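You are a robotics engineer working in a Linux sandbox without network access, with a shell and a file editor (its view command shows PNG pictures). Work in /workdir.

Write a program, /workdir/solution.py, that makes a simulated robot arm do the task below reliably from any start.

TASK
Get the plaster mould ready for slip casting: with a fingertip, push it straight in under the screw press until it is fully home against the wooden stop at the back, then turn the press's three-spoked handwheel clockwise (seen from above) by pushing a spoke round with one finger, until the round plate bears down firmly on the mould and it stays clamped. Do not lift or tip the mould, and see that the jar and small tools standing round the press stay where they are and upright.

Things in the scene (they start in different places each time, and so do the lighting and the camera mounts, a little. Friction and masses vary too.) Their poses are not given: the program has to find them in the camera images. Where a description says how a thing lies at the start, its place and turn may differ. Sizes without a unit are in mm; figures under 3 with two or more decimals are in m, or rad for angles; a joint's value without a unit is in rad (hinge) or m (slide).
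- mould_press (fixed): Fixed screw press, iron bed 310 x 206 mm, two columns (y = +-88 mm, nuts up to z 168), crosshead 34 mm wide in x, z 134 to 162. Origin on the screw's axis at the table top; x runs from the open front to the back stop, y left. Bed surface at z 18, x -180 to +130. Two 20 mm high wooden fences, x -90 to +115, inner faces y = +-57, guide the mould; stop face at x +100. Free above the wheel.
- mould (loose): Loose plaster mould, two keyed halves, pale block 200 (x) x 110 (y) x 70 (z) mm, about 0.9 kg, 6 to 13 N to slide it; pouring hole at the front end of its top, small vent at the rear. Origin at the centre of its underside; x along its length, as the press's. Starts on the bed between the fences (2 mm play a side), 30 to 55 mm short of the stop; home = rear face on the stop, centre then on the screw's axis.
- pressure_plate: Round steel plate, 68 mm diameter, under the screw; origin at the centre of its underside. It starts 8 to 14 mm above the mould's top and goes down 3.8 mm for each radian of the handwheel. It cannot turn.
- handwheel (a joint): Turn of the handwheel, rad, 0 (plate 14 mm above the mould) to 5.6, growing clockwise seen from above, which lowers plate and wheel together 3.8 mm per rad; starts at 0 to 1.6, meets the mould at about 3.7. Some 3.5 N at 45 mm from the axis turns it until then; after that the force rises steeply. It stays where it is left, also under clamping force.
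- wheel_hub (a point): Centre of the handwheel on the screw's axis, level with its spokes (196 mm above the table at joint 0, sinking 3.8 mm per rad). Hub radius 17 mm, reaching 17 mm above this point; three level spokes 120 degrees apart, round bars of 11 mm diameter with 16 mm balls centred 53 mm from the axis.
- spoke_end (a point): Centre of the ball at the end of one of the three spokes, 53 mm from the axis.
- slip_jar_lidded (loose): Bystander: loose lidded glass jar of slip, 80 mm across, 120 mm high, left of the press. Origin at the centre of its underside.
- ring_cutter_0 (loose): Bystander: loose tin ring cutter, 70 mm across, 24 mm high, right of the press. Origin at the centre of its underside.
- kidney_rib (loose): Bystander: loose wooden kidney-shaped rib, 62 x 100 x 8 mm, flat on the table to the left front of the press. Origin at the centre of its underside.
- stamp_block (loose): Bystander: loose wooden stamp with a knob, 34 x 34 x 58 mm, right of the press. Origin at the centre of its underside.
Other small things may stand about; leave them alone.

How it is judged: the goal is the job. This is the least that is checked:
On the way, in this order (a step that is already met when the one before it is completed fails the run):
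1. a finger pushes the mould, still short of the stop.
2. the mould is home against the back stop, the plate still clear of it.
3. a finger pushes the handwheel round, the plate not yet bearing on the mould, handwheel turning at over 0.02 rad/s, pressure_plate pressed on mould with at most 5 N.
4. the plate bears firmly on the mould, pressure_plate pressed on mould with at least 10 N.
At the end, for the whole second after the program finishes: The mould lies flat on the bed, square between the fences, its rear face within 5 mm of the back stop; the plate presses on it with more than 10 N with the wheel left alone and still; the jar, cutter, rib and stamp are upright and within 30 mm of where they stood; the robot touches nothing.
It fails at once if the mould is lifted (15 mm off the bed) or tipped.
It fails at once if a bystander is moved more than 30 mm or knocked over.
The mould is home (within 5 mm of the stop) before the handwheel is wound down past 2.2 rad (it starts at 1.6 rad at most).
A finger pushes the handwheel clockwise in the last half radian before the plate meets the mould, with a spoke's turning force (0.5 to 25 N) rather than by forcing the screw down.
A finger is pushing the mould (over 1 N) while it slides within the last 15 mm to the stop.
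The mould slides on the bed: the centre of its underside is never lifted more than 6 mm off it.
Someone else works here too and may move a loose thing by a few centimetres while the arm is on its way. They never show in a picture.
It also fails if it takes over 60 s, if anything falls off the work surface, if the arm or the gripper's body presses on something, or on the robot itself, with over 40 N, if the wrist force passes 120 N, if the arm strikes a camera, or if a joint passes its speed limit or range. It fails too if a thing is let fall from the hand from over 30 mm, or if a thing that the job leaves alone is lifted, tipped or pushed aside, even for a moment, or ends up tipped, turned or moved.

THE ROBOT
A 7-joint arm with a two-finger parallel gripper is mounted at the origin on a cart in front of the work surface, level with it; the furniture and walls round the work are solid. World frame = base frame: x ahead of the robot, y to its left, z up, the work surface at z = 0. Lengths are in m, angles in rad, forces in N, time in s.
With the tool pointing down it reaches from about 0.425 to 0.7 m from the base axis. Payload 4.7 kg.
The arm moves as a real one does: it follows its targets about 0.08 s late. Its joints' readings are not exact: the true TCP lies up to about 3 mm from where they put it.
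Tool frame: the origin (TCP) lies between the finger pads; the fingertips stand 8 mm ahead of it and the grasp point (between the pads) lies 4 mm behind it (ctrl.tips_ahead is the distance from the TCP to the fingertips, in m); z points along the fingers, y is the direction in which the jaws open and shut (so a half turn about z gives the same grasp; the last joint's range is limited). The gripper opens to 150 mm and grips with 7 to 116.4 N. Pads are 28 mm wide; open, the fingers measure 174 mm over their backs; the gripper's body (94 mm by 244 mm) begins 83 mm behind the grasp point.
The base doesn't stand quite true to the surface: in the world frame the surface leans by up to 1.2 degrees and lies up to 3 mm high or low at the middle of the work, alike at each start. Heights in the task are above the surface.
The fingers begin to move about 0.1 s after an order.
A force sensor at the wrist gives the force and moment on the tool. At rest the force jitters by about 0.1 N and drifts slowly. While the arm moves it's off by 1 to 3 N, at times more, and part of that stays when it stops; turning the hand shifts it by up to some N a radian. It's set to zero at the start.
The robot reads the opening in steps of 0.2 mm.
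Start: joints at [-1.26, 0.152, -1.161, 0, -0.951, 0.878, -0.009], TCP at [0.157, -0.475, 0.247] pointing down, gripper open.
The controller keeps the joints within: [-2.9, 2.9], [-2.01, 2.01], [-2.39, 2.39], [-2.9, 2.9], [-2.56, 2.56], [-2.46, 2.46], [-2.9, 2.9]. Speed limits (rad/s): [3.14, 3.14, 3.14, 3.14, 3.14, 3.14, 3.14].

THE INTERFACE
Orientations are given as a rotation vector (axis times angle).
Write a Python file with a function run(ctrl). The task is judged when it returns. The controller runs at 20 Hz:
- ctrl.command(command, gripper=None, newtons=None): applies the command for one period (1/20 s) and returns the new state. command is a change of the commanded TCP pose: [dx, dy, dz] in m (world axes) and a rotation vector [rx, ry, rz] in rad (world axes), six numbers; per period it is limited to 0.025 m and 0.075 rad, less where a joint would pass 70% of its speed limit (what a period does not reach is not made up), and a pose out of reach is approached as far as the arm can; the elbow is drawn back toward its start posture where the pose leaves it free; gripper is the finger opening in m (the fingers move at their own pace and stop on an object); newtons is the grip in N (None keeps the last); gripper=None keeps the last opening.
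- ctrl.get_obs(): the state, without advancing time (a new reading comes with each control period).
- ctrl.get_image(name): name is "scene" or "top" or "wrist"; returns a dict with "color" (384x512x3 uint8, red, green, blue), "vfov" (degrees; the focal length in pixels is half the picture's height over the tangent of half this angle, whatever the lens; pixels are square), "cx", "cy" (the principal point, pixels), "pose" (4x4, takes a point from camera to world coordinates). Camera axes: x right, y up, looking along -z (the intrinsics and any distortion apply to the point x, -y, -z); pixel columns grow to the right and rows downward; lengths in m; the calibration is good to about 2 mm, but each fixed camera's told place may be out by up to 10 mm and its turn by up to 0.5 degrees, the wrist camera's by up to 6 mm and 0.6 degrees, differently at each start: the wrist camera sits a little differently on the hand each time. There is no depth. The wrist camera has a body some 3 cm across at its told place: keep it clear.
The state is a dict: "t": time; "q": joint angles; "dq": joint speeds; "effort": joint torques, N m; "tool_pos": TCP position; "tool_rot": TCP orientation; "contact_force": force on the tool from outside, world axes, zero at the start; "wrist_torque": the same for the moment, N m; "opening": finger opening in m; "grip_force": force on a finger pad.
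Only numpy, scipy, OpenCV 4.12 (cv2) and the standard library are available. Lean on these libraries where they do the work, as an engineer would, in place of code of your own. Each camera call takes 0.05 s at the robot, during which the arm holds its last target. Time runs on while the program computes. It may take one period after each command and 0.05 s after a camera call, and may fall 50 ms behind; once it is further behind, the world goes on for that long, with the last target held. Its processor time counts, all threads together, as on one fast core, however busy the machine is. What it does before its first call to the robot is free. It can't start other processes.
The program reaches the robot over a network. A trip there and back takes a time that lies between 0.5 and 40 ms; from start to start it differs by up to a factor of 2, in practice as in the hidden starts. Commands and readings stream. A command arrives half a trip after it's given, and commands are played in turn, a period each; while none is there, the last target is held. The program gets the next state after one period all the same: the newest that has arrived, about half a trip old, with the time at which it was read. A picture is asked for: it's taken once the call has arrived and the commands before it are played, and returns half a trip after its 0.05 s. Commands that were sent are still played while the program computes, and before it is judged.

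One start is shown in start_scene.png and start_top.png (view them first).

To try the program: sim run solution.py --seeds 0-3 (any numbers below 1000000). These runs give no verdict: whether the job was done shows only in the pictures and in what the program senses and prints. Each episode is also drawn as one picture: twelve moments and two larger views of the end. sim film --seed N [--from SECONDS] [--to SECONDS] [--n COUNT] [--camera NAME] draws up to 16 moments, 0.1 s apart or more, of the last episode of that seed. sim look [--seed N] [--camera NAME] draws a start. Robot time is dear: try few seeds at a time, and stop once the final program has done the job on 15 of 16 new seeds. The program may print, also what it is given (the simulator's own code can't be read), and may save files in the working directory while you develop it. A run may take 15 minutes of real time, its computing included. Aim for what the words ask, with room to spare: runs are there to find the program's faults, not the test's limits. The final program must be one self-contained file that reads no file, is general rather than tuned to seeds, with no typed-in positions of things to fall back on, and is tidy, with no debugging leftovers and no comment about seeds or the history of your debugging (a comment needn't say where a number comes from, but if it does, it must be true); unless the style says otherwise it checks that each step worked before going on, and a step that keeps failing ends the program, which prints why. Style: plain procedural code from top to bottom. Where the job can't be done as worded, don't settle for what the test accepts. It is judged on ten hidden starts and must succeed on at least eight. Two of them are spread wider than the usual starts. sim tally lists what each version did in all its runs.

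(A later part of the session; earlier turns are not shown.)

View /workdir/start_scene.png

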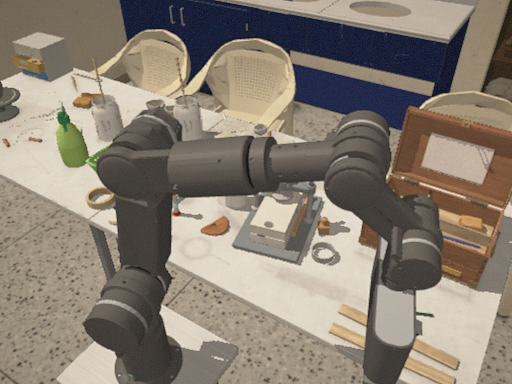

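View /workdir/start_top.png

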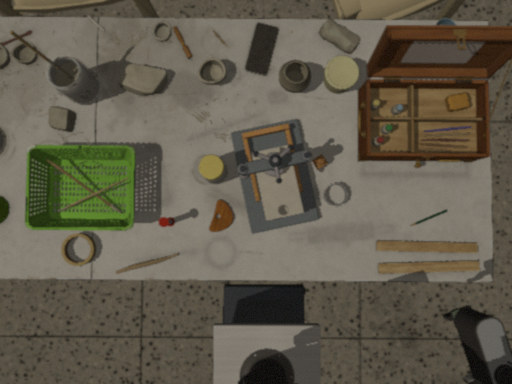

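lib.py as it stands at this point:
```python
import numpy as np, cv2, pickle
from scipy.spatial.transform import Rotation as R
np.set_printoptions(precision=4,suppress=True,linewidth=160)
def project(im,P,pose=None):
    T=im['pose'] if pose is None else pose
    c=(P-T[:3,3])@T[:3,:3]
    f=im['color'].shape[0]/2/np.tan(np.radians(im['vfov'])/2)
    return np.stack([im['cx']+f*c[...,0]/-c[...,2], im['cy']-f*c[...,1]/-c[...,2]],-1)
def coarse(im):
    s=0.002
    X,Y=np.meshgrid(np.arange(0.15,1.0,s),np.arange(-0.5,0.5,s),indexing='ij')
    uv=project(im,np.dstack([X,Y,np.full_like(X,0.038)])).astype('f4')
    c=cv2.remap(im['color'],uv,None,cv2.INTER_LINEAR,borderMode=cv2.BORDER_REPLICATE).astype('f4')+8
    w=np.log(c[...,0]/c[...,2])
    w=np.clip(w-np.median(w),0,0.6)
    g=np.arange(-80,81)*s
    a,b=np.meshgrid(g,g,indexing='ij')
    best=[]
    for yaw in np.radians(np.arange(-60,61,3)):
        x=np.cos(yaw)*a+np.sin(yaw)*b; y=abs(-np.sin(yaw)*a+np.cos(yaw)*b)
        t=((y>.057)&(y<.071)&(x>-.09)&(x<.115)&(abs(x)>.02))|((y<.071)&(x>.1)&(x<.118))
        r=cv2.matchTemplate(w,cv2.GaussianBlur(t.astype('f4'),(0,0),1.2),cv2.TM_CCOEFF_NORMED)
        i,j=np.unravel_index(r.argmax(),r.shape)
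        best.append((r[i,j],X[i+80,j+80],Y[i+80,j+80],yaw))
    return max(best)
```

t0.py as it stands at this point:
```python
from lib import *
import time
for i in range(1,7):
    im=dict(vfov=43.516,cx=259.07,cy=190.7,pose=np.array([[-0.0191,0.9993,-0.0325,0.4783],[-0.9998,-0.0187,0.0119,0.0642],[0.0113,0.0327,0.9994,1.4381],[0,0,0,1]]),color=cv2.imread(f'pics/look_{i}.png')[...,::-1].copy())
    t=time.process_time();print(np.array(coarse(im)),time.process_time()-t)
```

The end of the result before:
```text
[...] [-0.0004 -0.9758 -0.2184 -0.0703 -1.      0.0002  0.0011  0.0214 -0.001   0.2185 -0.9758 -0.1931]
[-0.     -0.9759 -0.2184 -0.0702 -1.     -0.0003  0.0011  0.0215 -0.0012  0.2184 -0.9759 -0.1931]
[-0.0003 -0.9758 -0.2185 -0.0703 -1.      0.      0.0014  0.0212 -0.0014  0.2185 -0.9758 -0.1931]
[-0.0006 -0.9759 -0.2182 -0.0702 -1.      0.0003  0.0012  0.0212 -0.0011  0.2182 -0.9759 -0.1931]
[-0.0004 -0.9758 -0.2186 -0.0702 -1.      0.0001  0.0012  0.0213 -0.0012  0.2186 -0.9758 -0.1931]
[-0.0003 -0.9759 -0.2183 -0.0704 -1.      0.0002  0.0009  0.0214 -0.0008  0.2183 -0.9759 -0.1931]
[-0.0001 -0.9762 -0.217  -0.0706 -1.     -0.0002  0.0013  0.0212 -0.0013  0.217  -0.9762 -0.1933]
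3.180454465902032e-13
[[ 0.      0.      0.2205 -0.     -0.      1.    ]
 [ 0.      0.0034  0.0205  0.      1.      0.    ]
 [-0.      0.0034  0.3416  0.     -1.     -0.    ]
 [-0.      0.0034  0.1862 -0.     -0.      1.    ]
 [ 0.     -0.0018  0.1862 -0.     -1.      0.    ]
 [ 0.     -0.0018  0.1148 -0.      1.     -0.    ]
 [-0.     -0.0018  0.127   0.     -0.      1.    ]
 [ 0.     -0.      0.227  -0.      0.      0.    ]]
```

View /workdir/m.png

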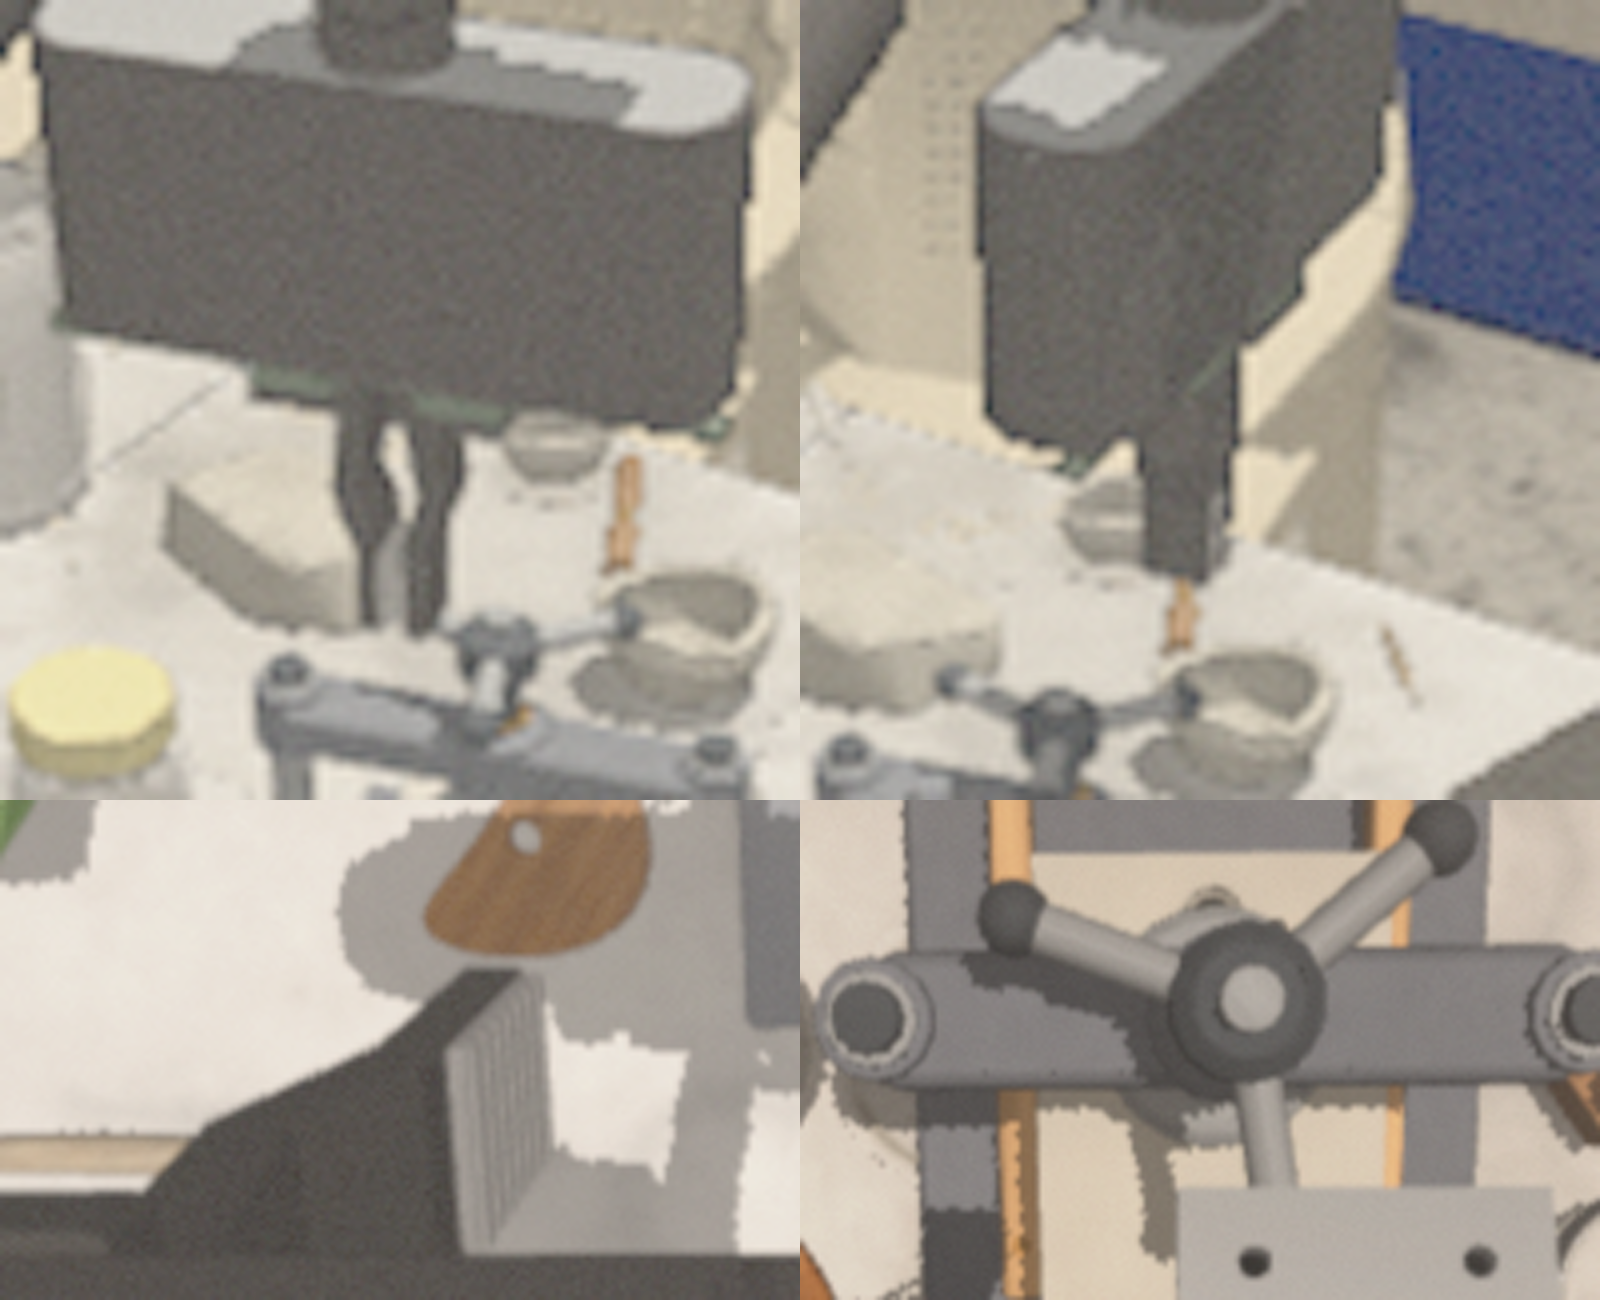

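```bash
cd /workdir; cat > t2.py <<'E'
from lib import *
top,ims,log=pickle.load(open('d/probe.pk','rb'))
for o in log:
    if 4.3<o['t']<6.3 or 9.3<o['t']<10.8: print(round(o['t'],2),o['tool_pos']*1000,o['contact_force'],round(o['opening'],3))
E
python3 t2.py; for s in $(seq 10 49); do f=$(sim look --seed $s --camera top | cut -d' ' -f2); mv $f d/top_$s.png; done
cat > t0.py <<'E'
from lib import *
for i in range(10,50):
    im=dict(vfov=43.516,cx=259.07,cy=190.7,pose=np.array([[-0.0191,0.9993,-0.0325,0.4783],[-0.9998,-0.0187,0.0119,0.0642],[0.0113,0.0327,0.9994,1.4381],[0,0,0,1]]),color=cv2.imread(f'd/top_{i}.png')[...,::-1].copy())
    print(i,np.array(coarse(im)))
im=[cv2.imread(f'd/top_{i}.png')[85:285,150:370] for i in range(10,50)]
cv2.imwrite('m.png',np.vstack([np.hstack(im[i:i+8]) for i in range(0,40,8)]))
E
python3 t0.py
```

View /workdir/m.png

```text
4.31 [550.2253  91.5108 333.5005] [ 1.5216  1.0396 -0.3446] 0.15
4.36 [550.997   92.9681 333.4168] [0.8093 2.5071 0.2577] 0.15
4.41 [551.4514  92.6904 333.4798] [0.2609 0.9148 0.34  ] 0.15
4.46 [551.6658  92.1926 333.6874] [0.1947 0.9079 0.0835] 0.15
4.51 [551.83    91.7333 333.8582] [0.3301 1.1508 0.13  ] 0.15
4.56 [551.9649  91.3154 333.9127] [0.514 1.064 0.184] 0.15
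4.61 [552.0646  90.9449 333.9099] [0.497  1.0436 0.0432] 0.15
4.74 [552.3049  90.2358 333.9909] [ 0.6115  1.1071 -0.0261] 0.15
4.79 [552.3215  90.0567 333.9705] [-0.0646  1.1537  0.3456] 0.15
4.84 [553.7335  90.067  332.4363] [0.4807 1.4733 4.711 ] 0.148
4.89 [555.0024  90.0789 325.6563] [0.7226 0.8658 2.0982] 0.141
4.94 [555.6951  90.0245 315.299 ] [0.3912 0.7842 1.1728] 0.131
4.99 [556.2277  89.9312 303.9324] [-0.029   0.5503  1.4197] 0.121
5.04 [556.3772  89.8671 292.4309] [-0.4477  1.2141 -0.006 ] 0.11
5.09 [556.1323  89.8163 281.4705] [ 0.0089  1.4746 -0.5905] 0.099
5.14 [555.6172  89.7559 272.2162] [ 0.9324  0.579  -1.4979] 0.088
5.19 [555.1321  89.6527 266.0219] [ 0.4221  0.8097 -1.6688] 0.077
5.24 [555.0797  89.6513 263.5292] [ 0.6805  1.7921 -2.5237] 0.066
5.29 [555.0576  89.6273 263.7711] [ 0.0205  0.8855 -0.4316] 0.055
5.34 [554.95    89.6045 264.6031] [0.1484 0.9174 0.5263] 0.044
5.39 [554.5935  89.6177 264.8951] [0.1124 1.0102 0.0711] 0.033
5.44 [554.076   89.6824 264.7859] [0.4584 0.9704 0.1115] 0.022
5.65 [552.8022  90.6334 264.2757] [ 0.3774  1.1786 -0.2764] 0.0
5.7 [552.6187  90.8337 264.1783] [ 0.2115  1.0266 -0.15  ] 0.0
5.75 [552.4981  91.0224 264.1106] [ 0.3763  1.4993 -0.0268] 0.0
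5.8 [552.4091  91.1466 264.0426] [0.3888 1.058  0.1002] 0.0
5.85 [552.3364  91.2408 263.9999] [0.3171 1.0668 0.0524] 0.0
5.9 [552.2815  91.3021 263.9554] [0.253  1.1248 0.0687] 0.0
5.95 [552.2404  91.333  263.9391] [ 0.1453  1.1432 -0.0818] 0.0
6.0 [552.2175  91.356  263.9262] [-0.0341  0.8588  0.1726] 0.0
6.12 [552.1631  91.37   263.8917] [0.3675 1.0753 0.0422] 0.0
6.17 [552.1514  91.3607 263.892 ] [0.1696 1.0616 0.0764] 0.0
6.22 [552.1634  91.3657 263.8915] [0.2607 1.5132 0.2668] 0.0
6.28 [552.1608  91.3686 263.8939] [0.2239 1.1544 0.3379] 0.0
9.33 [644.0849  56.519  284.2928] [-0.8085  0.7705  0.2507] 0.0
9.38 [643.8505  57.3195 284.3406] [-1.8118  0.8591 -0.0712] 0.0
9.43 [643.5964  58.1657 284.3622] [-0.7749  1.3825  0.4784] 0.0
9.48 [643.3316  59.0594 284.3968] [-0.8885  1.5099 -0.5166] 0.0
9.53 [643.0611  59.9702 284.4479] [-1.3904  1.295  -0.2733] 0.0
9.58 [642.7909  60.9094 284.4671] [-0.9496  2.0926  1.2756] 0.0
9.63 [642.5037  61.8636 284.5038] [-1.4068  0.6862  0.0194] 0.0
9.68 [642.273   62.8284 284.4046] [-0.1054  0.3863  0.5065] 0.0
9.73 [641.9755  63.7764 284.0948] [-0.1561  0.7302  0.1442] 0.0
9.78 [641.7116  64.7024 283.9424] [-0.6675  0.2028  0.9497] 0.0
9.83 [641.4955  65.6095 283.9626] [-0.2993  0.5691  0.5277] 0.0
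9.88 [641.2647  66.5018 283.9381] [-0.5709  0.5261  0.3194] 0.0
9.93 [641.0276  67.3296 283.868 ] [-0.395   0.9989 -0.4001] 0.0
9.98 [640.843   68.1305 283.8558] [-0.5604  1.3625 -0.475 ] 0.0
10.03 [640.673   68.8482 283.8781] [-0.4308  0.5203 -0.092 ] 0.0
10.08 [640.5113  69.5141 283.8925] [ 0.2572  0.7302 -0.0147] 0.0
10.13 [640.3908  70.1036 283.9264] [-0.2778  0.6229  0.3005] 0.0
10.18 [640.291   70.5976 283.958 ] [-0.7277  1.2487  0.9762] 0.0
10.23 [640.2375  70.9934 283.9805] [-0.7124  0.608   0.8719] 0.0
10.28 [640.176   71.3386 284.0109] [-0.1727  0.071   0.1812] 0.0
10.33 [640.1702  71.7803 284.0605] [-0.4374  0.345  -0.0802] 0.0
10.38 [640.1502  72.2682 284.0897] [-0.5339  0.6156  0.1273] 0.0
10.43 [640.1494  72.6991 284.1232] [-0.7335  0.7549  0.5093] 0.0
10.48 [640.1711  73.0867 284.1685] [-0.4392  0.6826  0.2147] 0.0
10.53 [640.171   73.4293 284.2152] [-0.6477  0.6997 -0.1627] 0.0
10.58 [640.1905  73.7205 284.2413] [-0.6387  0.933  -0.048 ] 0.0
10.72 [640.2235  74.2366 284.3168] [-0.916   0.6701  0.0154] 0.0
10.77 [640.2502  74.0622 284.2855] [-0.8803  0.8278 -0.1791] 0.0
10 [ 0.6652  0.592   0.054  -0.2094]
11 [ 0.7246  0.502  -0.068  -0.3142]
12 [ 0.6515  0.562   0.052  -0.2618]
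13 [ 0.7402  0.654  -0.018  -0.1571]
14 [0.6704 0.526  0.09   0.2094]
15 [ 0.7362  0.656  -0.02   -0.2618]
16 [ 0.7146  0.578  -0.086  -0.1047]
17 [ 0.6611  0.604   0.064  -0.1047]
18 [ 0.6384  0.616   0.074  -0.2618]
19 [ 0.7365  0.502   0.036  -0.2618]
20 [ 0.6709  0.562  -0.012   0.    ]
21 [ 0.6834  0.578  -0.006  -0.3142]
22 [ 0.6073  0.598  -0.022   0.0524]
23 [ 0.6389  0.652   0.138  -0.2618]
24 [ 0.6847  0.596  -0.004   0.    ]
25 [ 0.6911  0.536  -0.056  -0.1047]
26 [ 0.6086  0.618  -0.062   0.1047]
27 [ 0.7476  0.59    0.114  -0.1571]
28 [ 0.7391  0.54    0.118  -0.2618]
29 [ 0.7491  0.492  -0.02   -0.1571]
30 [ 0.6578  0.532  -0.024   0.    ]
31 [ 0.644   0.612   0.002  -0.0524]
32 [ 0.7386  0.492   0.02   -0.1047]
33 [ 0.7504  0.516   0.106  -0.1571]
34 [ 0.62    0.608  -0.012   0.1047]
35 [ 0.6074  0.52   -0.066   0.2618]
36 [ 0.7273  0.486  -0.092  -0.0524]
37 [0.6309 0.542  0.018  0.1047]
38 [ 0.6132  0.546  -0.068   0.0524]
39 [ 0.7458  0.536   0.004  -0.1047]
40 [ 0.6896  0.634  -0.008  -0.3142]
41 [0.641  0.542  0.002  0.1571]
42 [ 0.6523  0.584  -0.046   0.1047]
43 [ 0.6457  0.532  -0.078   0.2094]
44 [0.6274 0.622  0.048  0.2618]
45 [ 0.6623  0.498  -0.042   0.2094]
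46 [0.6982 0.536  0.008  0.0524]
47 [ 0.7736  0.574   0.05   -0.2094]
48 [0.6218 0.518  0.014  0.1047]
49 [ 0.6916  0.596  -0.068   0.0524]
```

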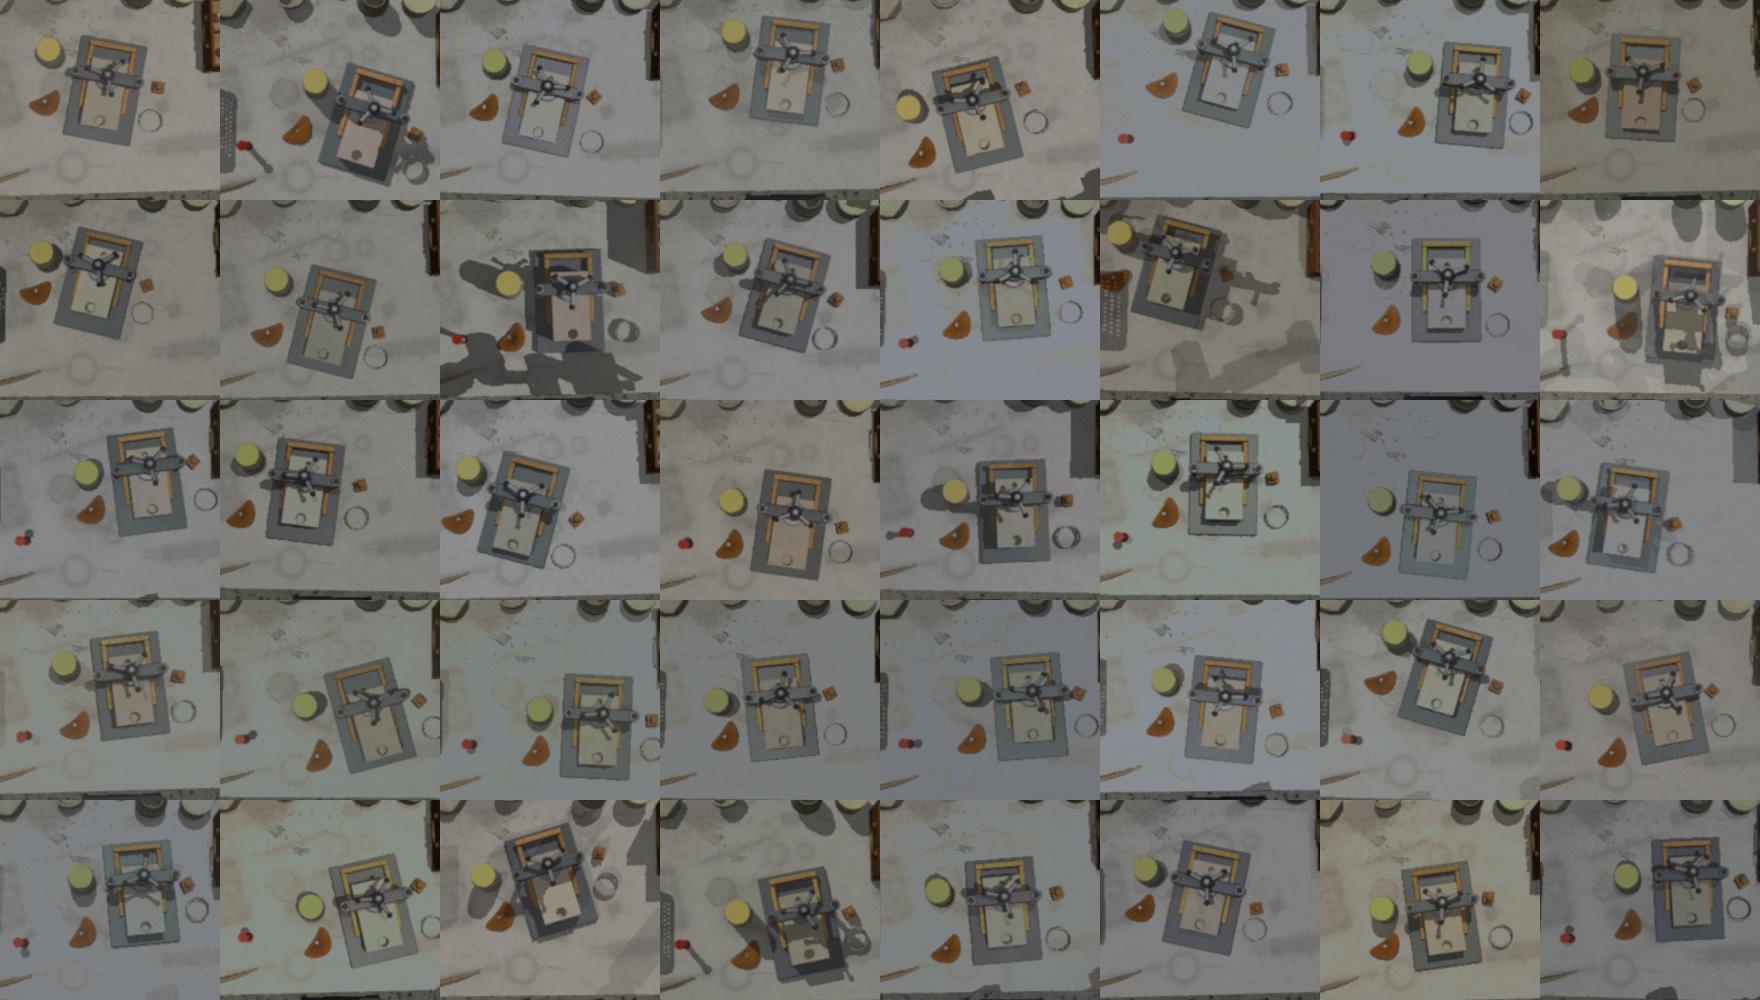

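```bash
cd /workdir; cat > t3.py <<'E'
from lib import *
top,ims,log=pickle.load(open('d/probe.pk','rb'))
def rect(im,c,yaw,z,hx,hy,s):
    a,b=np.meshgrid(np.arange(-hx,hx+s/2,s),np.arange(-hy,hy+s/2,s),indexing='ij')
    P=np.dstack([c[0]+np.cos(yaw)*a-np.sin(yaw)*b,c[1]+np.sin(yaw)*a+np.cos(yaw)*b,0*a+z])
    return cv2.remap(im['color'],project(im,P).astype('f4'),None,cv2.INTER_CUBIC)
rows=[]
for k in (0,3,7,8):
    r=[]
    for z in (0.21,0.168,0.088):
        I=rect(ims[k],(0.628,0.114),0.2618,z,0.1,0.125,0.0005)[...,::-1].copy()
        for i in range(0,401,100): I[i,::4]=(0,0,255)
        for i in range(50,501,100): I[::4,i]=(0,0,255)
        r.append(I)
    rows.append(np.hstack(r))
cv2.imwrite('m.png',np.vstack(rows))
E
python3 t3.py
```

View /workdir/m.png

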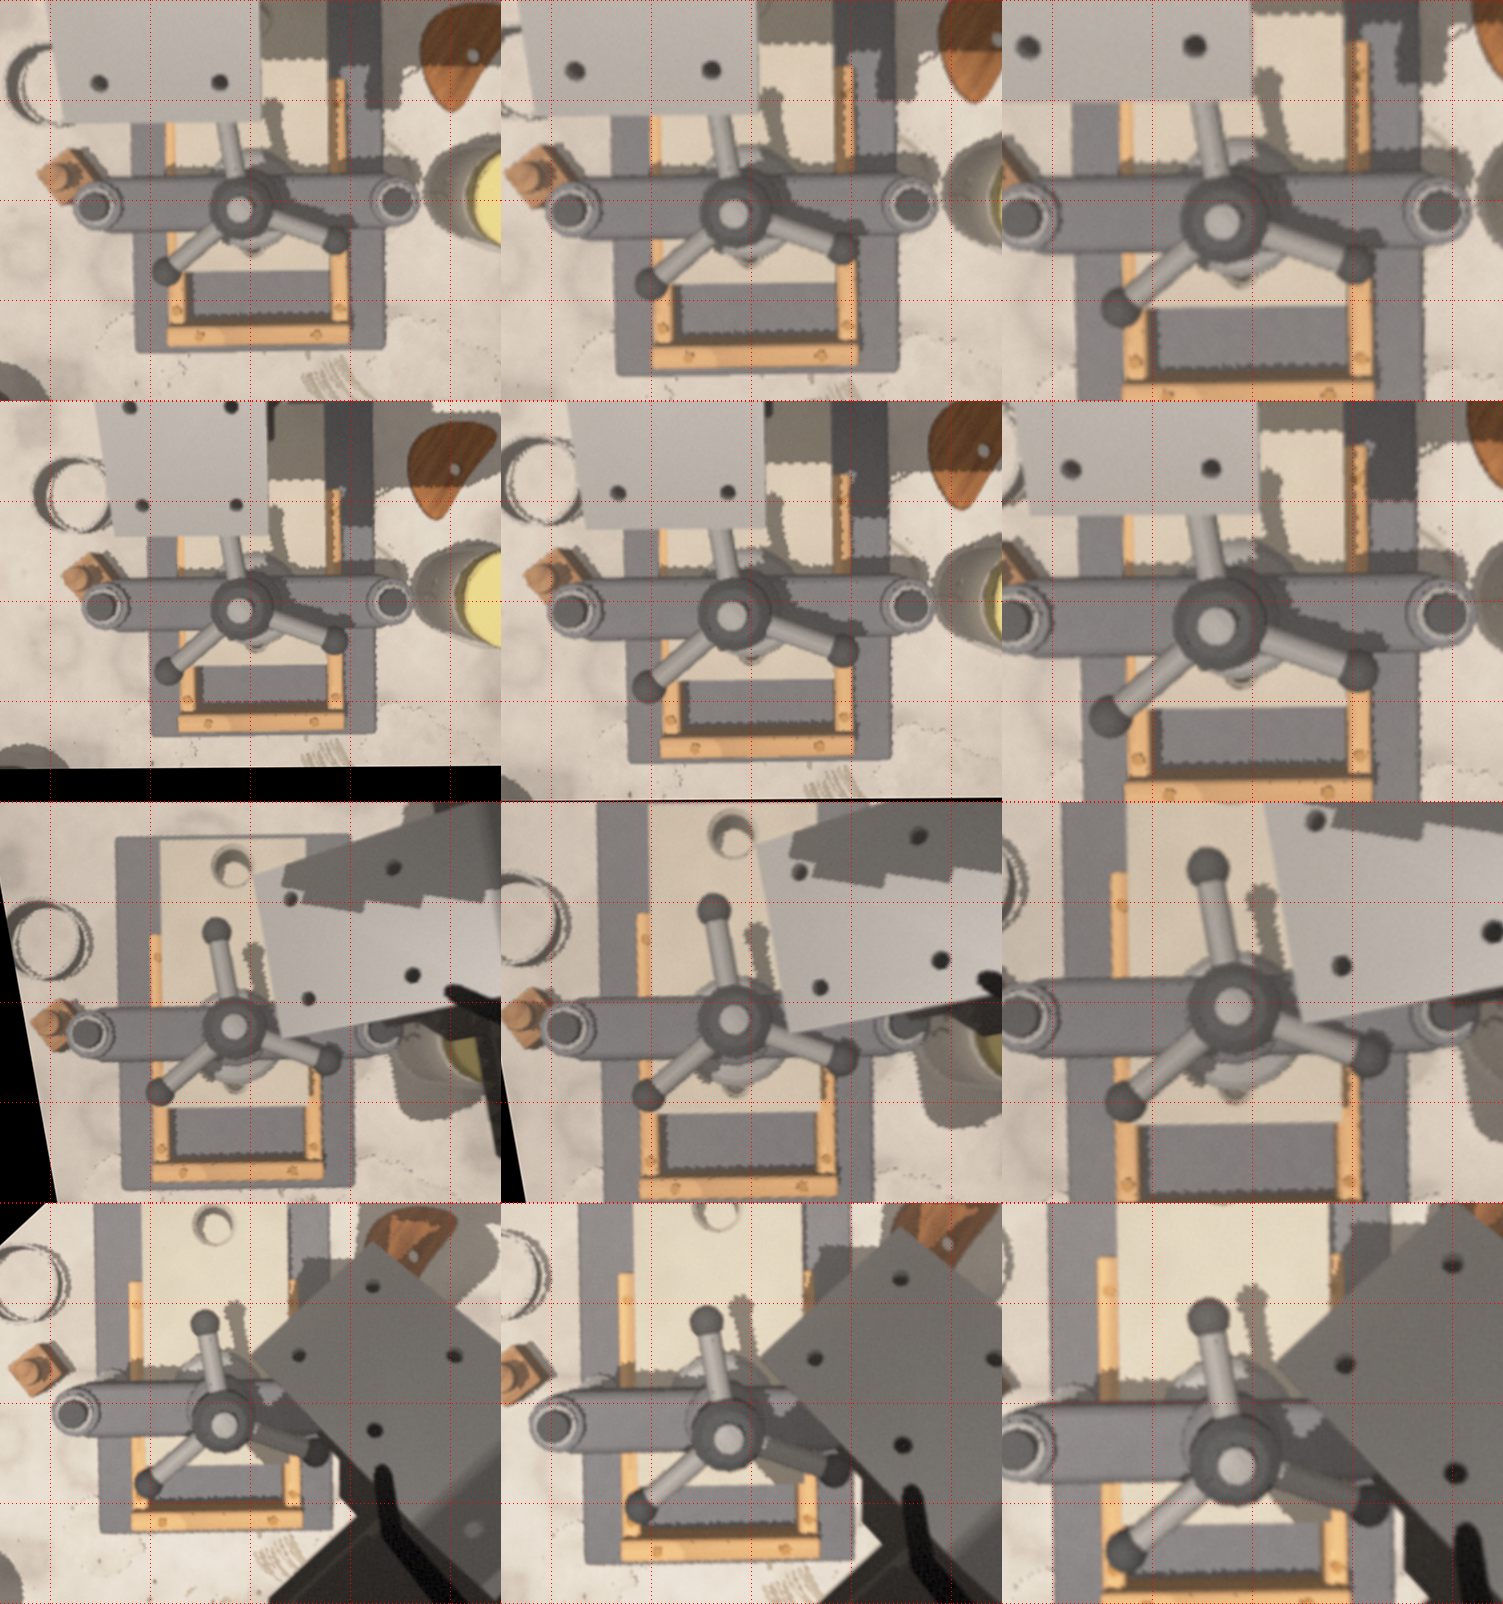

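```bash
cd /workdir; cat > t4.py <<'E'
from lib import *
from scipy.optimize import least_squares
top,ims,log=pickle.load(open('d/probe.pk','rb'))
W=[i for i in ims if i['name']=='wrist']
mask=np.full((384,512),255,'uint8');mask[205:]=0;mask[148:,255:380]=0
s=cv2.SIFT_create(contrastThreshold=0.015)
F=[s.detectAndCompute(cv2.resize(cv2.cvtColor(i['color'],cv2.COLOR_RGB2GRAY),None,fx=2,fy=2,interpolation=cv2.INTER_CUBIC),cv2.resize(mask,None,fx=2,fy=2)) for i in W]
M=[]
for a in range(len(W)):
  for b in range(a):
    if (a,b)==(2,1): continue
    for m,n in cv2.BFMatcher().knnMatch(F[a][1],F[b][1],k=2):
        if m.distance<0.7*n.distance: M.append((a,b,*(np.array(F[a][0][m.queryIdx].pt)/2-.375),*(np.array(F[b][0][m.trainIdx].pt)/2-.375)))
M=np.array(M);print(len(M))
f0=192/np.tan(np.radians(W[0]['vfov'])/2);c=np.array([W[0]['cx'],W[0]['cy']]);Ts=np.array([i['pose'] for i in W])
def ray(p,idx,uv):
    x=(uv-c)/(f0*(1+p[6]));x=x*(1+p[7]*(x**2).sum(1,keepdims=True))
    d=R.from_rotvec(p[3:6]).apply(np.c_[x[:,0],-x[:,1],-np.ones(len(x))]);T=Ts[idx.astype(int)]
    d=np.einsum('nij,nj->ni',T[:,:3,:3],d);return T[:,:3,3]+T[:,:3,:3]@p[:3],d/np.linalg.norm(d,axis=1)[:,None]
def res(p):
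    o1,d1=ray(p,M[:,0],M[:,2:4]);o2,d2=ray(p,M[:,1],M[:,4:6]);n=np.cross(d1,d2)
    return ((o1-o2)*n).sum(1)/np.linalg.norm(n,axis=1)*1000
for free in ([0,1,2,3,4,5],[0,1,2,3,4,5,6],[0,1,2,3,4,5,7],list(range(8))):
    def g(x):
        p=np.zeros(8);p[free]=x;return p
    r=least_squares(lambda x:res(g(x)),np.zeros(len(free)),loss='cauchy',f_scale=1)
    print(g(r.x),r.cost,np.median(abs(r.fun)))
    p=g(r.x);o1,d1=ray(p,M[:,0],M[:,2:4]);o2,d2=ray(p,M[:,1],M[:,4:6]);n=np.cross(d1,d2)
    t=(np.cross(o2-o1,d2)*n).sum(1)/(n*n).sum(1);P=o1+t[:,None]*d1
    k=(abs(r.fun)<1)&(np.linalg.norm(n,axis=1)>.15)&(abs(P[:,2])<.02)
    print(k.sum(),least_squares(lambda a:(P[k,2]-a[0]-a[1]*(P[k,0]-.57)-a[2]*P[k,1])*1e3,[0,0,0],loss='cauchy').x)
E
python3 t4.py
```

```text
2163
[ 0.0043  0.0014 -0.0025  0.003  -0.0004 -0.0052  0.      0.    ] 3451.165999992625 1.3697843556681817
145 [-0.0057 -0.0097 -0.0011]
[ 0.0043  0.0013 -0.0017  0.0033 -0.0004 -0.0053  0.0024  0.    ] 3450.9263874502544 1.361024962064699
145 [-0.0057 -0.0096 -0.0011]
[ 0.0043  0.0014 -0.0025  0.003  -0.0004 -0.0052  0.     -0.0005] 3451.1428813709836 1.3603824979823471
145 [-0.0057 -0.0097 -0.0011]
[ 0.0044  0.0011 -0.0011  0.0037 -0.0004 -0.0053  0.0034 -0.0017] 3450.738316359376 1.3619006850448931
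147 [-0.0058 -0.0096 -0.0008]
```

```bash
cd /workdir; cat > solution.py <<'E'
"""Push a plaster mould home under a screw press and clamp it with the handwheel.

The fingers stay shut throughout. The press is found roughly with the top camera and exactly with
the wrist camera; every contact is ended by the wrist force. A press is a dict with the "centre" of
its screw on the table and its "yaw"; an arm is a dict with the controller and the commanded pose.
"""
import cv2
import numpy as np
from scipy.ndimage import gaussian_filter, gaussian_filter1d, map_coordinates
from scipy.spatial.transform import Rotation

PERIOD = 0.05
TRIES = 3
UP = np.array([0.0, 0.0, 1.0])

# The press and the mould, in the press's frame (m).
FENCE_TOP = 0.038
MOULD_TOP = 0.088
MOULD_HALF = 0.100
NUT_TOP = 0.168
NUT_Y = 0.088
NUT_DISC_RADIUS = 0.008
SPOKE_HEIGHT = 0.193        # middle of the range the wheel starts in
HUB_RISE = 0.017
HUB_RADIUS = 0.017
CAP_RADIUS = 0.0068         # the pale cap on the hub
BAR_RADIUS = 0.0055
BALL_RADIUS = 0.008
BALL_ORBIT = 0.053
LEAD = 0.0038               # descent per radian
SPOKE_STEP = 2 * np.pi / 3

# The shut fingertips: half their width (tool x) and one finger's thickness (tool y).
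TIP_HALF_WIDTH = 0.014
TIP_THICKNESS = 0.012

PUSH_TILT = 0.3             # leans the gripper's body away from the handwheel
PUSH_HEIGHT = 0.044
SAFE_HEIGHT = 0.260         # fingertips well above the hub
TIP_ORBIT = 0.047           # the finger's back covers the ball and clears the hub
TIP_DEPTH = 0.010           # fingertips below the spokes' centre line

TOUCH_FORCE = 4.0
HOME_FORCE = 21.0
CLAMP_FORCE = 13.0


class StepFailed(Exception):
    """A step did not work and the job cannot go on."""


# ---------------------------------------------------------------- geometry

def heading(angle):
    return np.array([np.cos(angle), np.sin(angle), 0.0])


def to_world(press, x, y, z):
    x, y, z = (np.asarray(v)[..., None] for v in (x, y, z))
    return press["centre"] + x * heading(press["yaw"]) + y * heading(press["yaw"] + np.pi / 2) + z * UP


def hand_rotation(yaw, tilt=0.0):
    """Fingers down, camera on the side that yaw points to, fingertips swung that way by tilt."""
    return Rotation.from_euler("ZY", [yaw, np.pi - tilt])


# ---------------------------------------------------------------- vision

def plan_view(image, press, xs, ys, z):
    """The picture redrawn on a level grid in the press's frame: rows follow xs, columns ys."""
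    points = to_world(press, *np.meshgrid(xs, ys, indexing="ij"), z)
    local = (points - image["pose"][:3, 3]) @ image["pose"][:3, :3]
    focal = image["color"].shape[0] / 2 / np.tan(np.radians(image["vfov"]) / 2)
    cols = image["cx"] - focal * local[..., 0] / local[..., 2]
    rows = image["cy"] + focal * local[..., 1] / local[..., 2]
    return cv2.remap(image["color"].astype(np.float32), cols.astype(np.float32), rows.astype(np.float32),
                     cv2.INTER_LINEAR, borderMode=cv2.BORDER_REPLICATE)


def span(low, high, step):
    return np.arange(low, high + step / 2, step)


def edge_field(shade, step):
    """Vectors towards the lighter side, near unit length at any clear edge, in light or shadow."""
    log = np.log(shade + 10.0)
    slope = np.stack([gaussian_filter(log, 0.0008 / step, order=o) for o in ((1, 0), (0, 1))]) / step
    return slope / np.sqrt((slope ** 2).sum(axis=0) + 30.0 ** 2)


def dark_disc_score(field, radius, step):
    """For each grid point, how well a dark disc fits there: 1 at best, -1 for a light disc."""
    reach = int(radius / step) + 3
    offsets = np.mgrid[-reach:reach + 1, -reach:reach + 1].astype(float)
    distance = np.maximum(np.hypot(*offsets), 1e-6)
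    rim = np.exp(-0.5 * (distance - radius / step) ** 2)
    kernels = offsets / distance * rim / rim.sum()
    return sum(cv2.filter2D(f, -1, k) for f, k in zip(field, kernels))


def find_press(image):
    """Rough pose of the press, from the U of its orange wooden fences and stop."""
    step, half = 0.002, 80
    world = {"centre": np.zeros(3), "yaw": 0.0}
    xs, ys = span(0.15, 1.0, step), span(-0.5, 0.5, step)
    view = plan_view(image, world, xs, ys, FENCE_TOP) + 8.0
    warmth = np.log(view[..., 0] / view[..., 2])
    warmth = np.clip(warmth - np.median(warmth), 0.0, 0.6)
    a, b = np.mgrid[-half:half + 1, -half:half + 1] * step
    matches = []
    for yaw in np.radians(span(-60, 60, 3)):
        x = np.cos(yaw) * a + np.sin(yaw) * b
        y = np.abs(np.cos(yaw) * b - np.sin(yaw) * a)
        fences = (y > 0.057) & (x > -0.090) & (np.abs(x) > 0.020)
        wood = (fences | (x > 0.100)) & (y < 0.071) & (x < 0.116)
        fit = cv2.matchTemplate(warmth, gaussian_filter(wood.astype(np.float32), 1.2), cv2.TM_CCOEFF_NORMED)
        _, score, _, (j, i) = cv2.minMaxLoc(fit)
        matches.append((score, xs[i + half], ys[j + half], yaw))
    score, x, y, yaw = max(matches)
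    return {"centre": np.array([x, y, 0.0]), "yaw": yaw} if score > 0.45 else None


def find_mark(image, press, y, z, discs, reach):
    """World position of concentric discs, (radius, weight) each, within reach of (0, y, z)."""
    step, border = 0.0005, 40
    grid = span(-reach - border * step, reach + border * step, step)
    field = edge_field(plan_view(image, press, grid, y + grid, z).mean(axis=2), step)
    fit = sum(weight * dark_disc_score(field, radius, step) for radius, weight in discs)
    _, score, _, (j, i) = cv2.minMaxLoc(fit[border:-border, border:-border])
    return to_world(press, grid[i + border], y + grid[j + border], z) if score > 0.45 else None


def find_hub(image, press):
    """The pale cap in the middle of the dark hub."""
    discs = [(CAP_RADIUS, -0.75), (HUB_RADIUS, 0.25)]
    return find_mark(image, press, 0.0, SPOKE_HEIGHT + HUB_RISE, discs, 0.035)


def find_frame(image, press):
    """The press's frame as this picture shows it, from the dark discs on the two column nuts.

    Their spacing gives their distance. Things measured in this frame in the same picture are
    nearly free of the camera's mounting error.
    """
    left, right = (find_mark(image, press, y, NUT_TOP, [(NUT_DISC_RADIUS, 1.0)], 0.020) for y in (NUT_Y, -NUT_Y))
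    if left is None or right is None:
        return None
    across = left - right
    scale = 2 * NUT_Y / np.linalg.norm(across)
    if abs(scale - 1.0) > 0.08:
        return None
    eye = image["pose"][:3, 3]
    return {"centre": eye + scale * ((left + right) / 2 - eye) - NUT_TOP * UP,
            "yaw": np.arctan2(-across[0], across[1])}


def find_mould_gap(image, frame):
    """How far the mould is short of the stop, from the front and rear edges of its top."""
    step = 0.0005
    xs, ys = span(-0.210, 0.110, step), span(-0.045, 0.045, step)
    blue = plan_view(image, frame, xs, ys, MOULD_TOP)[..., 2]
    rise = edge_field(blue, step)[0].mean(axis=1)
    length = round(2 * MOULD_HALF / step)
    fit = gaussian_filter1d(rise[:-length] - rise[length:], 1.5) / 2
    return -MOULD_HALF - xs[fit.argmax()] if fit.max() > 0.35 else None


def find_spoke(image, frame, height):
    """World bearing of one spoke, from the dark balls and the sides of the bars."""
    step = 0.0005
    grid = span(-0.075, 0.075, step)
    field = edge_field(plan_view(image, frame, grid, grid, height).mean(axis=2), step)
    balls = cv2.dilate(dark_disc_score(field, BALL_RADIUS, step), np.ones((5, 5)))
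    bearings = np.radians(np.arange(360.0))
    out = np.stack([np.cos(bearings), np.sin(bearings)])
    side = np.stack([-out[1], out[0]])

    def sample(values, radius, offset):
        return map_coordinates(values, (radius * out + offset * side - grid[0]) / step, order=1)

    bars = np.mean([np.abs(sample(field[0], r, s) * side[0] + sample(field[1], r, s) * side[1])
                    for r in span(0.021, 0.043, 0.002) for s in (-BAR_RADIUS, BAR_RADIUS)], axis=0)
    fit = (sample(balls, BALL_ORBIT, 0.0) + bars).reshape(3, -1).mean(axis=0) / 2
    fit = gaussian_filter1d(fit, 1.0, mode="wrap")
    return frame["yaw"] + bearings[fit.argmax()] if fit.max() > 0.4 else None


# ---------------------------------------------------------------- motion

def fingertip(arm, state):
    """Measured position of the middle of the fingertips."""
    return state["tool_pos"] + Rotation.from_rotvec(state["tool_rot"]).apply(arm["ctrl"].tips_ahead * UP)


def command(arm, tip, rotation):
    """One period's step of the fingertips' commanded pose."""
    ahead = arm["ctrl"].tips_ahead * UP
    shift = (tip - rotation.apply(ahead)) - (arm["tip"] - arm["rotation"].apply(ahead))
    turn = (rotation * arm["rotation"].inv()).as_rotvec()
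    arm["tip"], arm["rotation"] = tip, rotation
    return arm["ctrl"].command(np.concatenate([shift, turn]), gripper=0.0)


def hold(arm, seconds):
    return [command(arm, arm["tip"], arm["rotation"]) for _ in range(round(seconds / PERIOD))]


def resting_force(arm, seconds=0.4):
    return np.mean([state["contact_force"] for state in hold(arm, seconds)[-4:]], axis=0)


def settle(arm):
    """Wait in free space until the arm is still, then take its reading as the commanded pose."""
    states = hold(arm, 0.3)
    while len(states) < 25 and np.linalg.norm(states[-1]["tool_pos"] - states[-4]["tool_pos"]) > 0.0003:
        states += hold(arm, PERIOD)
    arm["tip"], arm["rotation"] = fingertip(arm, states[-1]), Rotation.from_rotvec(states[-1]["tool_rot"])


def move(arm, tip, yaw, tilt=0.0, speed=0.3):
    """Smooth straight move in free space. The yaw is not wrapped, so it says which way to turn."""
    start, first = arm["tip"], arm["rotation"]
    swing = yaw - arm["yaw"]
    lean = (first.inv() * hand_rotation(arm["yaw"], tilt)).as_rotvec()
    seconds = 1.5 * max(np.linalg.norm(tip - start) / speed, np.hypot(swing, np.linalg.norm(lean)) / 1.4, 0.25)
    for s in np.linspace(0.0, 1.0, int(seconds / PERIOD) + 2)[1:]:
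        s = s * s * (3 - 2 * s)
        rotation = Rotation.from_rotvec(s * swing * UP) * first * Rotation.from_rotvec(s * lean)
        command(arm, start + s * (tip - start), rotation)
    arm["yaw"] = yaw


def move_exactly(arm, tip, yaw, tilt=0.0, speed=0.3):
    for _ in range(TRIES):
        move(arm, tip, yaw, tilt, speed)
        settle(arm)
        if np.linalg.norm(arm["tip"] - tip) < 0.006:
            return
    raise StepFailed(f"the arm cannot reach {np.round(tip, 3)}")


def feel(arm, direction, distance, speed, zero, limit):
    """Advance until the force against the motion passes limit. Returns the state then, or None."""
    start = arm["tip"]
    for travel in np.linspace(0.0, distance, int(abs(distance) / (speed * PERIOD)) + 2)[1:]:
        state = command(arm, start + travel * direction, arm["rotation"])
        if (zero - state["contact_force"]) @ direction > limit:
            return state
    return None


def back_off(arm, direction, distance, speed=0.06):
    feel(arm, direction, distance, speed, np.zeros(3), np.inf)


# ---------------------------------------------------------------- the job

def look(arm, camera, what, find):
    for _ in range(TRIES):
        found = find(arm["ctrl"].get_image(camera))
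        if found is not None:
            return found
    raise StepFailed(f"cannot make out {what} with the {camera} camera")


def locate_axis(arm, press):
    """Sight the hub from both sides; the half turn cancels the camera's mounting error."""
    sightings = []
    for side in (-1, 1):
        move_exactly(arm, to_world(press, 0.02 * side, -0.09 * side, SAFE_HEIGHT), press["yaw"] + side * np.pi / 2)
        sightings.append(look(arm, "wrist", "the hub", lambda image: find_hub(image, press)))
    if np.linalg.norm(sightings[0] - sightings[1]) > 0.035:
        raise StepFailed("the two sightings of the hub disagree")
    press["centre"] = np.mean(sightings, axis=0) * [1, 1, 0]


def survey(arm, press, spoke_height=SPOKE_HEIGHT):
    """Look down on the whole press. Returns its yaw, the mould's gap and a spoke's bearing."""
    def measure(image):
        frame = find_frame(image, press)
        if frame is None:
            return None
        gap, spoke = find_mould_gap(image, frame), find_spoke(image, frame, spoke_height)
        return None if gap is None or spoke is None else (frame["yaw"], gap, spoke)

    for x, y, z in ((-0.10, -0.08, 0.31), (-0.12, -0.10, 0.33), (-0.09, -0.06, 0.29)):
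        move_exactly(arm, to_world(press, x, y, z), press["yaw"])
        found = measure(arm["ctrl"].get_image("wrist"))
        if found is not None:
            return found
    raise StepFailed("cannot make out the press, the mould and the wheel with the wrist camera")


def push_mould(arm, press, gap):
    """Come down in front of the mould and push it until it stops. True if it stopped at home."""
    forward = heading(press["yaw"])
    nose = TIP_HALF_WIDTH * np.cos(PUSH_TILT)
    home = -MOULD_HALF - nose
    start = min(home - gap - 0.022, -0.150)
    above = MOULD_TOP + 0.020
    move(arm, to_world(press, start, 0.0, 0.22), press["yaw"], PUSH_TILT)
    move_exactly(arm, to_world(press, start, 0.0, above), press["yaw"], PUSH_TILT, speed=0.2)

    # Slowly past the height of the mould's top, in case it has been moved since the picture.
    zero = resting_force(arm, 0.2)
    blocked = (feel(arm, -UP, 0.032, 0.02, zero, TOUCH_FORCE)
               or feel(arm, -UP, arm["tip"][2] - PUSH_HEIGHT, 0.05, zero, 2 * TOUCH_FORCE))
    stopped = None
    if not blocked:
        zero = resting_force(arm)
        stopped = (feel(arm, forward, home - 0.010 - start, 0.025, zero, HOME_FORCE)
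                   or feel(arm, forward, 0.030, 0.008, zero, HOME_FORCE))
        back_off(arm, -forward, 0.025)
    move(arm, arm["tip"] * [1, 1, 0] + SAFE_HEIGHT * UP, press["yaw"], PUSH_TILT)
    if not stopped:
        print("the finger met something on the way down" if blocked else "the finger felt no stop")
        return False
    short = home - (fingertip(arm, stopped) - press["centre"]) @ forward
    print(f"the mould stopped the finger {short * 1000:.1f} mm short of where the stop should")
    return abs(short) < 0.008


def seat_mould(arm, press):
    """Push the mould home and confirm it by touch and by sight. Returns a spoke's bearing."""
    press["yaw"], gap, spoke = survey(arm, press)
    for _ in range(TRIES):
        print(f"the mould is {gap * 1000:.1f} mm from the stop")
        felt_home = push_mould(arm, press, gap)
        _, gap, spoke = survey(arm, press)
        if felt_home and abs(gap) < 0.005:
            print(f"the mould is home (seen {gap * 1000:.1f} mm from the stop)")
            return spoke
    raise StepFailed("the mould will not go home")


def touch_hub(arm, press, yaw):
    """Height of the spokes in the arm's own readings, from a light touch on top of the hub."""
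    move(arm, to_world(press, 0.0, 0.0, SAFE_HEIGHT), yaw)
    move_exactly(arm, to_world(press, 0.0, 0.0, SPOKE_HEIGHT + HUB_RISE + 0.016), yaw)
    touched = feel(arm, -UP, 0.036, 0.012, resting_force(arm, 0.2), TOUCH_FORCE)
    back_off(arm, UP, 0.018)
    if not touched:
        raise StepFailed("the hub is not where it was seen")
    return fingertip(arm, touched)[2] - HUB_RISE


def beside_spoke(press, bearing, height, clearance=0.0):
    """Fingertip position with one finger's back on the anticlockwise side of a spoke's ball."""
    offset = BALL_RADIUS + TIP_THICKNESS + clearance
    return press["centre"] + TIP_ORBIT * heading(bearing) + offset * heading(bearing + np.pi / 2) + height * UP


def choose_spoke(press, spoke):
    """The spoke and hand yaw that leave the last joint room for the whole clockwise turn."""
    wanted = np.arctan2(press["centre"][1], press["centre"][0]) + 2.0
    sixths = round((wanted - spoke) / (np.pi / 3))
    yaw = spoke + sixths * np.pi / 3
    return yaw + (sixths % 2) * np.pi, yaw


def wind_wheel(arm, press, bearing, height):
    """Push the spoke round and down its helix until it resists. Returns the angle turned."""
    yaw, zero = arm["yaw"], resting_force(arm)
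    feel(arm, heading(bearing - np.pi / 2), 0.012, 0.02, zero, CLAMP_FORCE)
    turned, rate = 0.0, 0.0
    while turned < 4.6:
        rate = min(rate + 0.05, 0.45)
        turned += rate * PERIOD
        arm["yaw"] = yaw - turned
        state = command(arm, beside_spoke(press, bearing - turned, height - LEAD * turned), hand_rotation(arm["yaw"]))
        if (state["contact_force"] - zero) @ heading(bearing - turned + np.pi / 2) > CLAMP_FORCE:
            return turned
    return turned


def clamp_mould(arm, press, spoke):
    bearing, yaw = choose_spoke(press, spoke)
    spoke_height = touch_hub(arm, press, yaw)
    print(f"spokes {spoke_height * 1000:.1f} mm high, phase {np.degrees((spoke - press['yaw']) % SPOKE_STEP):.1f}")
    move_exactly(arm, beside_spoke(press, bearing, arm["tip"][2], 0.012), yaw)
    if feel(arm, -UP, arm["tip"][2] - spoke_height + TIP_DEPTH, 0.025, resting_force(arm, 0.2), TOUCH_FORCE):
        back_off(arm, UP, 0.05)
        raise StepFailed("the finger cannot get between the spokes")
    turned = wind_wheel(arm, press, bearing, spoke_height - TIP_DEPTH)
    hold(arm, 0.3)
    back_off(arm, heading(bearing - turned + np.pi / 2), 0.012)
    hold(arm, 0.5)
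    move(arm, arm["tip"] * [1, 1, 0] + SAFE_HEIGHT * UP, arm["yaw"])
    yaw, gap, spoke = survey(arm, press, SPOKE_HEIGHT - LEAD * turned)
    print(f"turned {turned:.2f}, gap {gap * 1000:.1f}, phase {np.degrees((spoke - press['yaw']) % SPOKE_STEP):.1f}",
          f"expected {np.degrees((bearing - turned - press['yaw']) % SPOKE_STEP):.1f}")


def run(ctrl):
    state = ctrl.get_obs()
    rotation = Rotation.from_rotvec(state["tool_rot"])
    camera_side = rotation.apply([-1.0, 0.0, 0.0])
    arm = {"ctrl": ctrl, "rotation": rotation, "yaw": np.arctan2(camera_side[1], camera_side[0])}
    arm["tip"] = fingertip(arm, state)
    try:
        press = look(arm, "top", "the press", find_press)
        locate_axis(arm, press)
        spoke = seat_mould(arm, press)
        clamp_mould(arm, press, spoke)
    except StepFailed as failure:
        print(f"stopped: {failure}")
E
cat > wrap.txt <<'E'

import pickle, types, hashlib
_run=run
def run(ctrl):
    log=[];ims=[]
    def command(c,**k):
        o=ctrl.command(c,**k);log.append(dict(o,cmd=np.array(c)));return o
    def get_image(n):
        im=ctrl.get_image(n);ims.append(dict(im,name=n,t=ctrl.get_obs()['t']));return im
    try: _run(types.SimpleNamespace(command=command,get_image=get_image,get_obs=ctrl.get_obs,tips_ahead=ctrl.tips_ahead))
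    finally:
        name='d/run_%s.pk'%hashlib.md5(ims[0]['pose'].tobytes()).hexdigest()[:5]
        pickle.dump((ims,log),open(name,'wb'));print(name)
E
cat > t5.py <<'E'
import pickle,solution as S,numpy as np,time
top,ims,log=pickle.load(open('d/probe.pk','rb'))
t=time.process_time();p=S.find_press(top);print(p,time.process_time()-t)
for k in (0,3,7,8):
    t=time.process_time()
    print(k,S.find_hub(ims[k],p),f:=S.find_frame(ims[k],p))
    if f: print(S.find_mould_gap(ims[k],f),np.degrees(S.find_spoke(ims[k],f,.193)),time.process_time()-t)
E
python3 t5.py
```

```text
{'centre': array([0.63 , 0.114, 0.   ]), 'yaw': np.float64(0.2617993877991494)} 0.3686823210000001
0 [0.6335795  0.11030038 0.21      ] {'centre': array([ 0.63346795,  0.10952264, -0.01048014]), 'yaw': np.float64(0.27641822935093696)}
0.04899999999999993 85.8375979222879 0.2644665359999998
3 [0.63370891 0.10981742 0.21      ] {'centre': array([ 0.63372347,  0.10906871, -0.01107962]), 'yaw': np.float64(0.27654758095374443)}
0.04899999999999993 84.84500922320201 0.2503536470000003
7 [0.64208336 0.10947316 0.21      ] {'centre': array([ 0.64087182,  0.10876937, -0.01184658]), 'yaw': np.float64(0.2735982502791966)}
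0.04999999999999993 85.67602502316197 0.2492186799999998
8 [0.64157502 0.10364293 0.21      ] None
```

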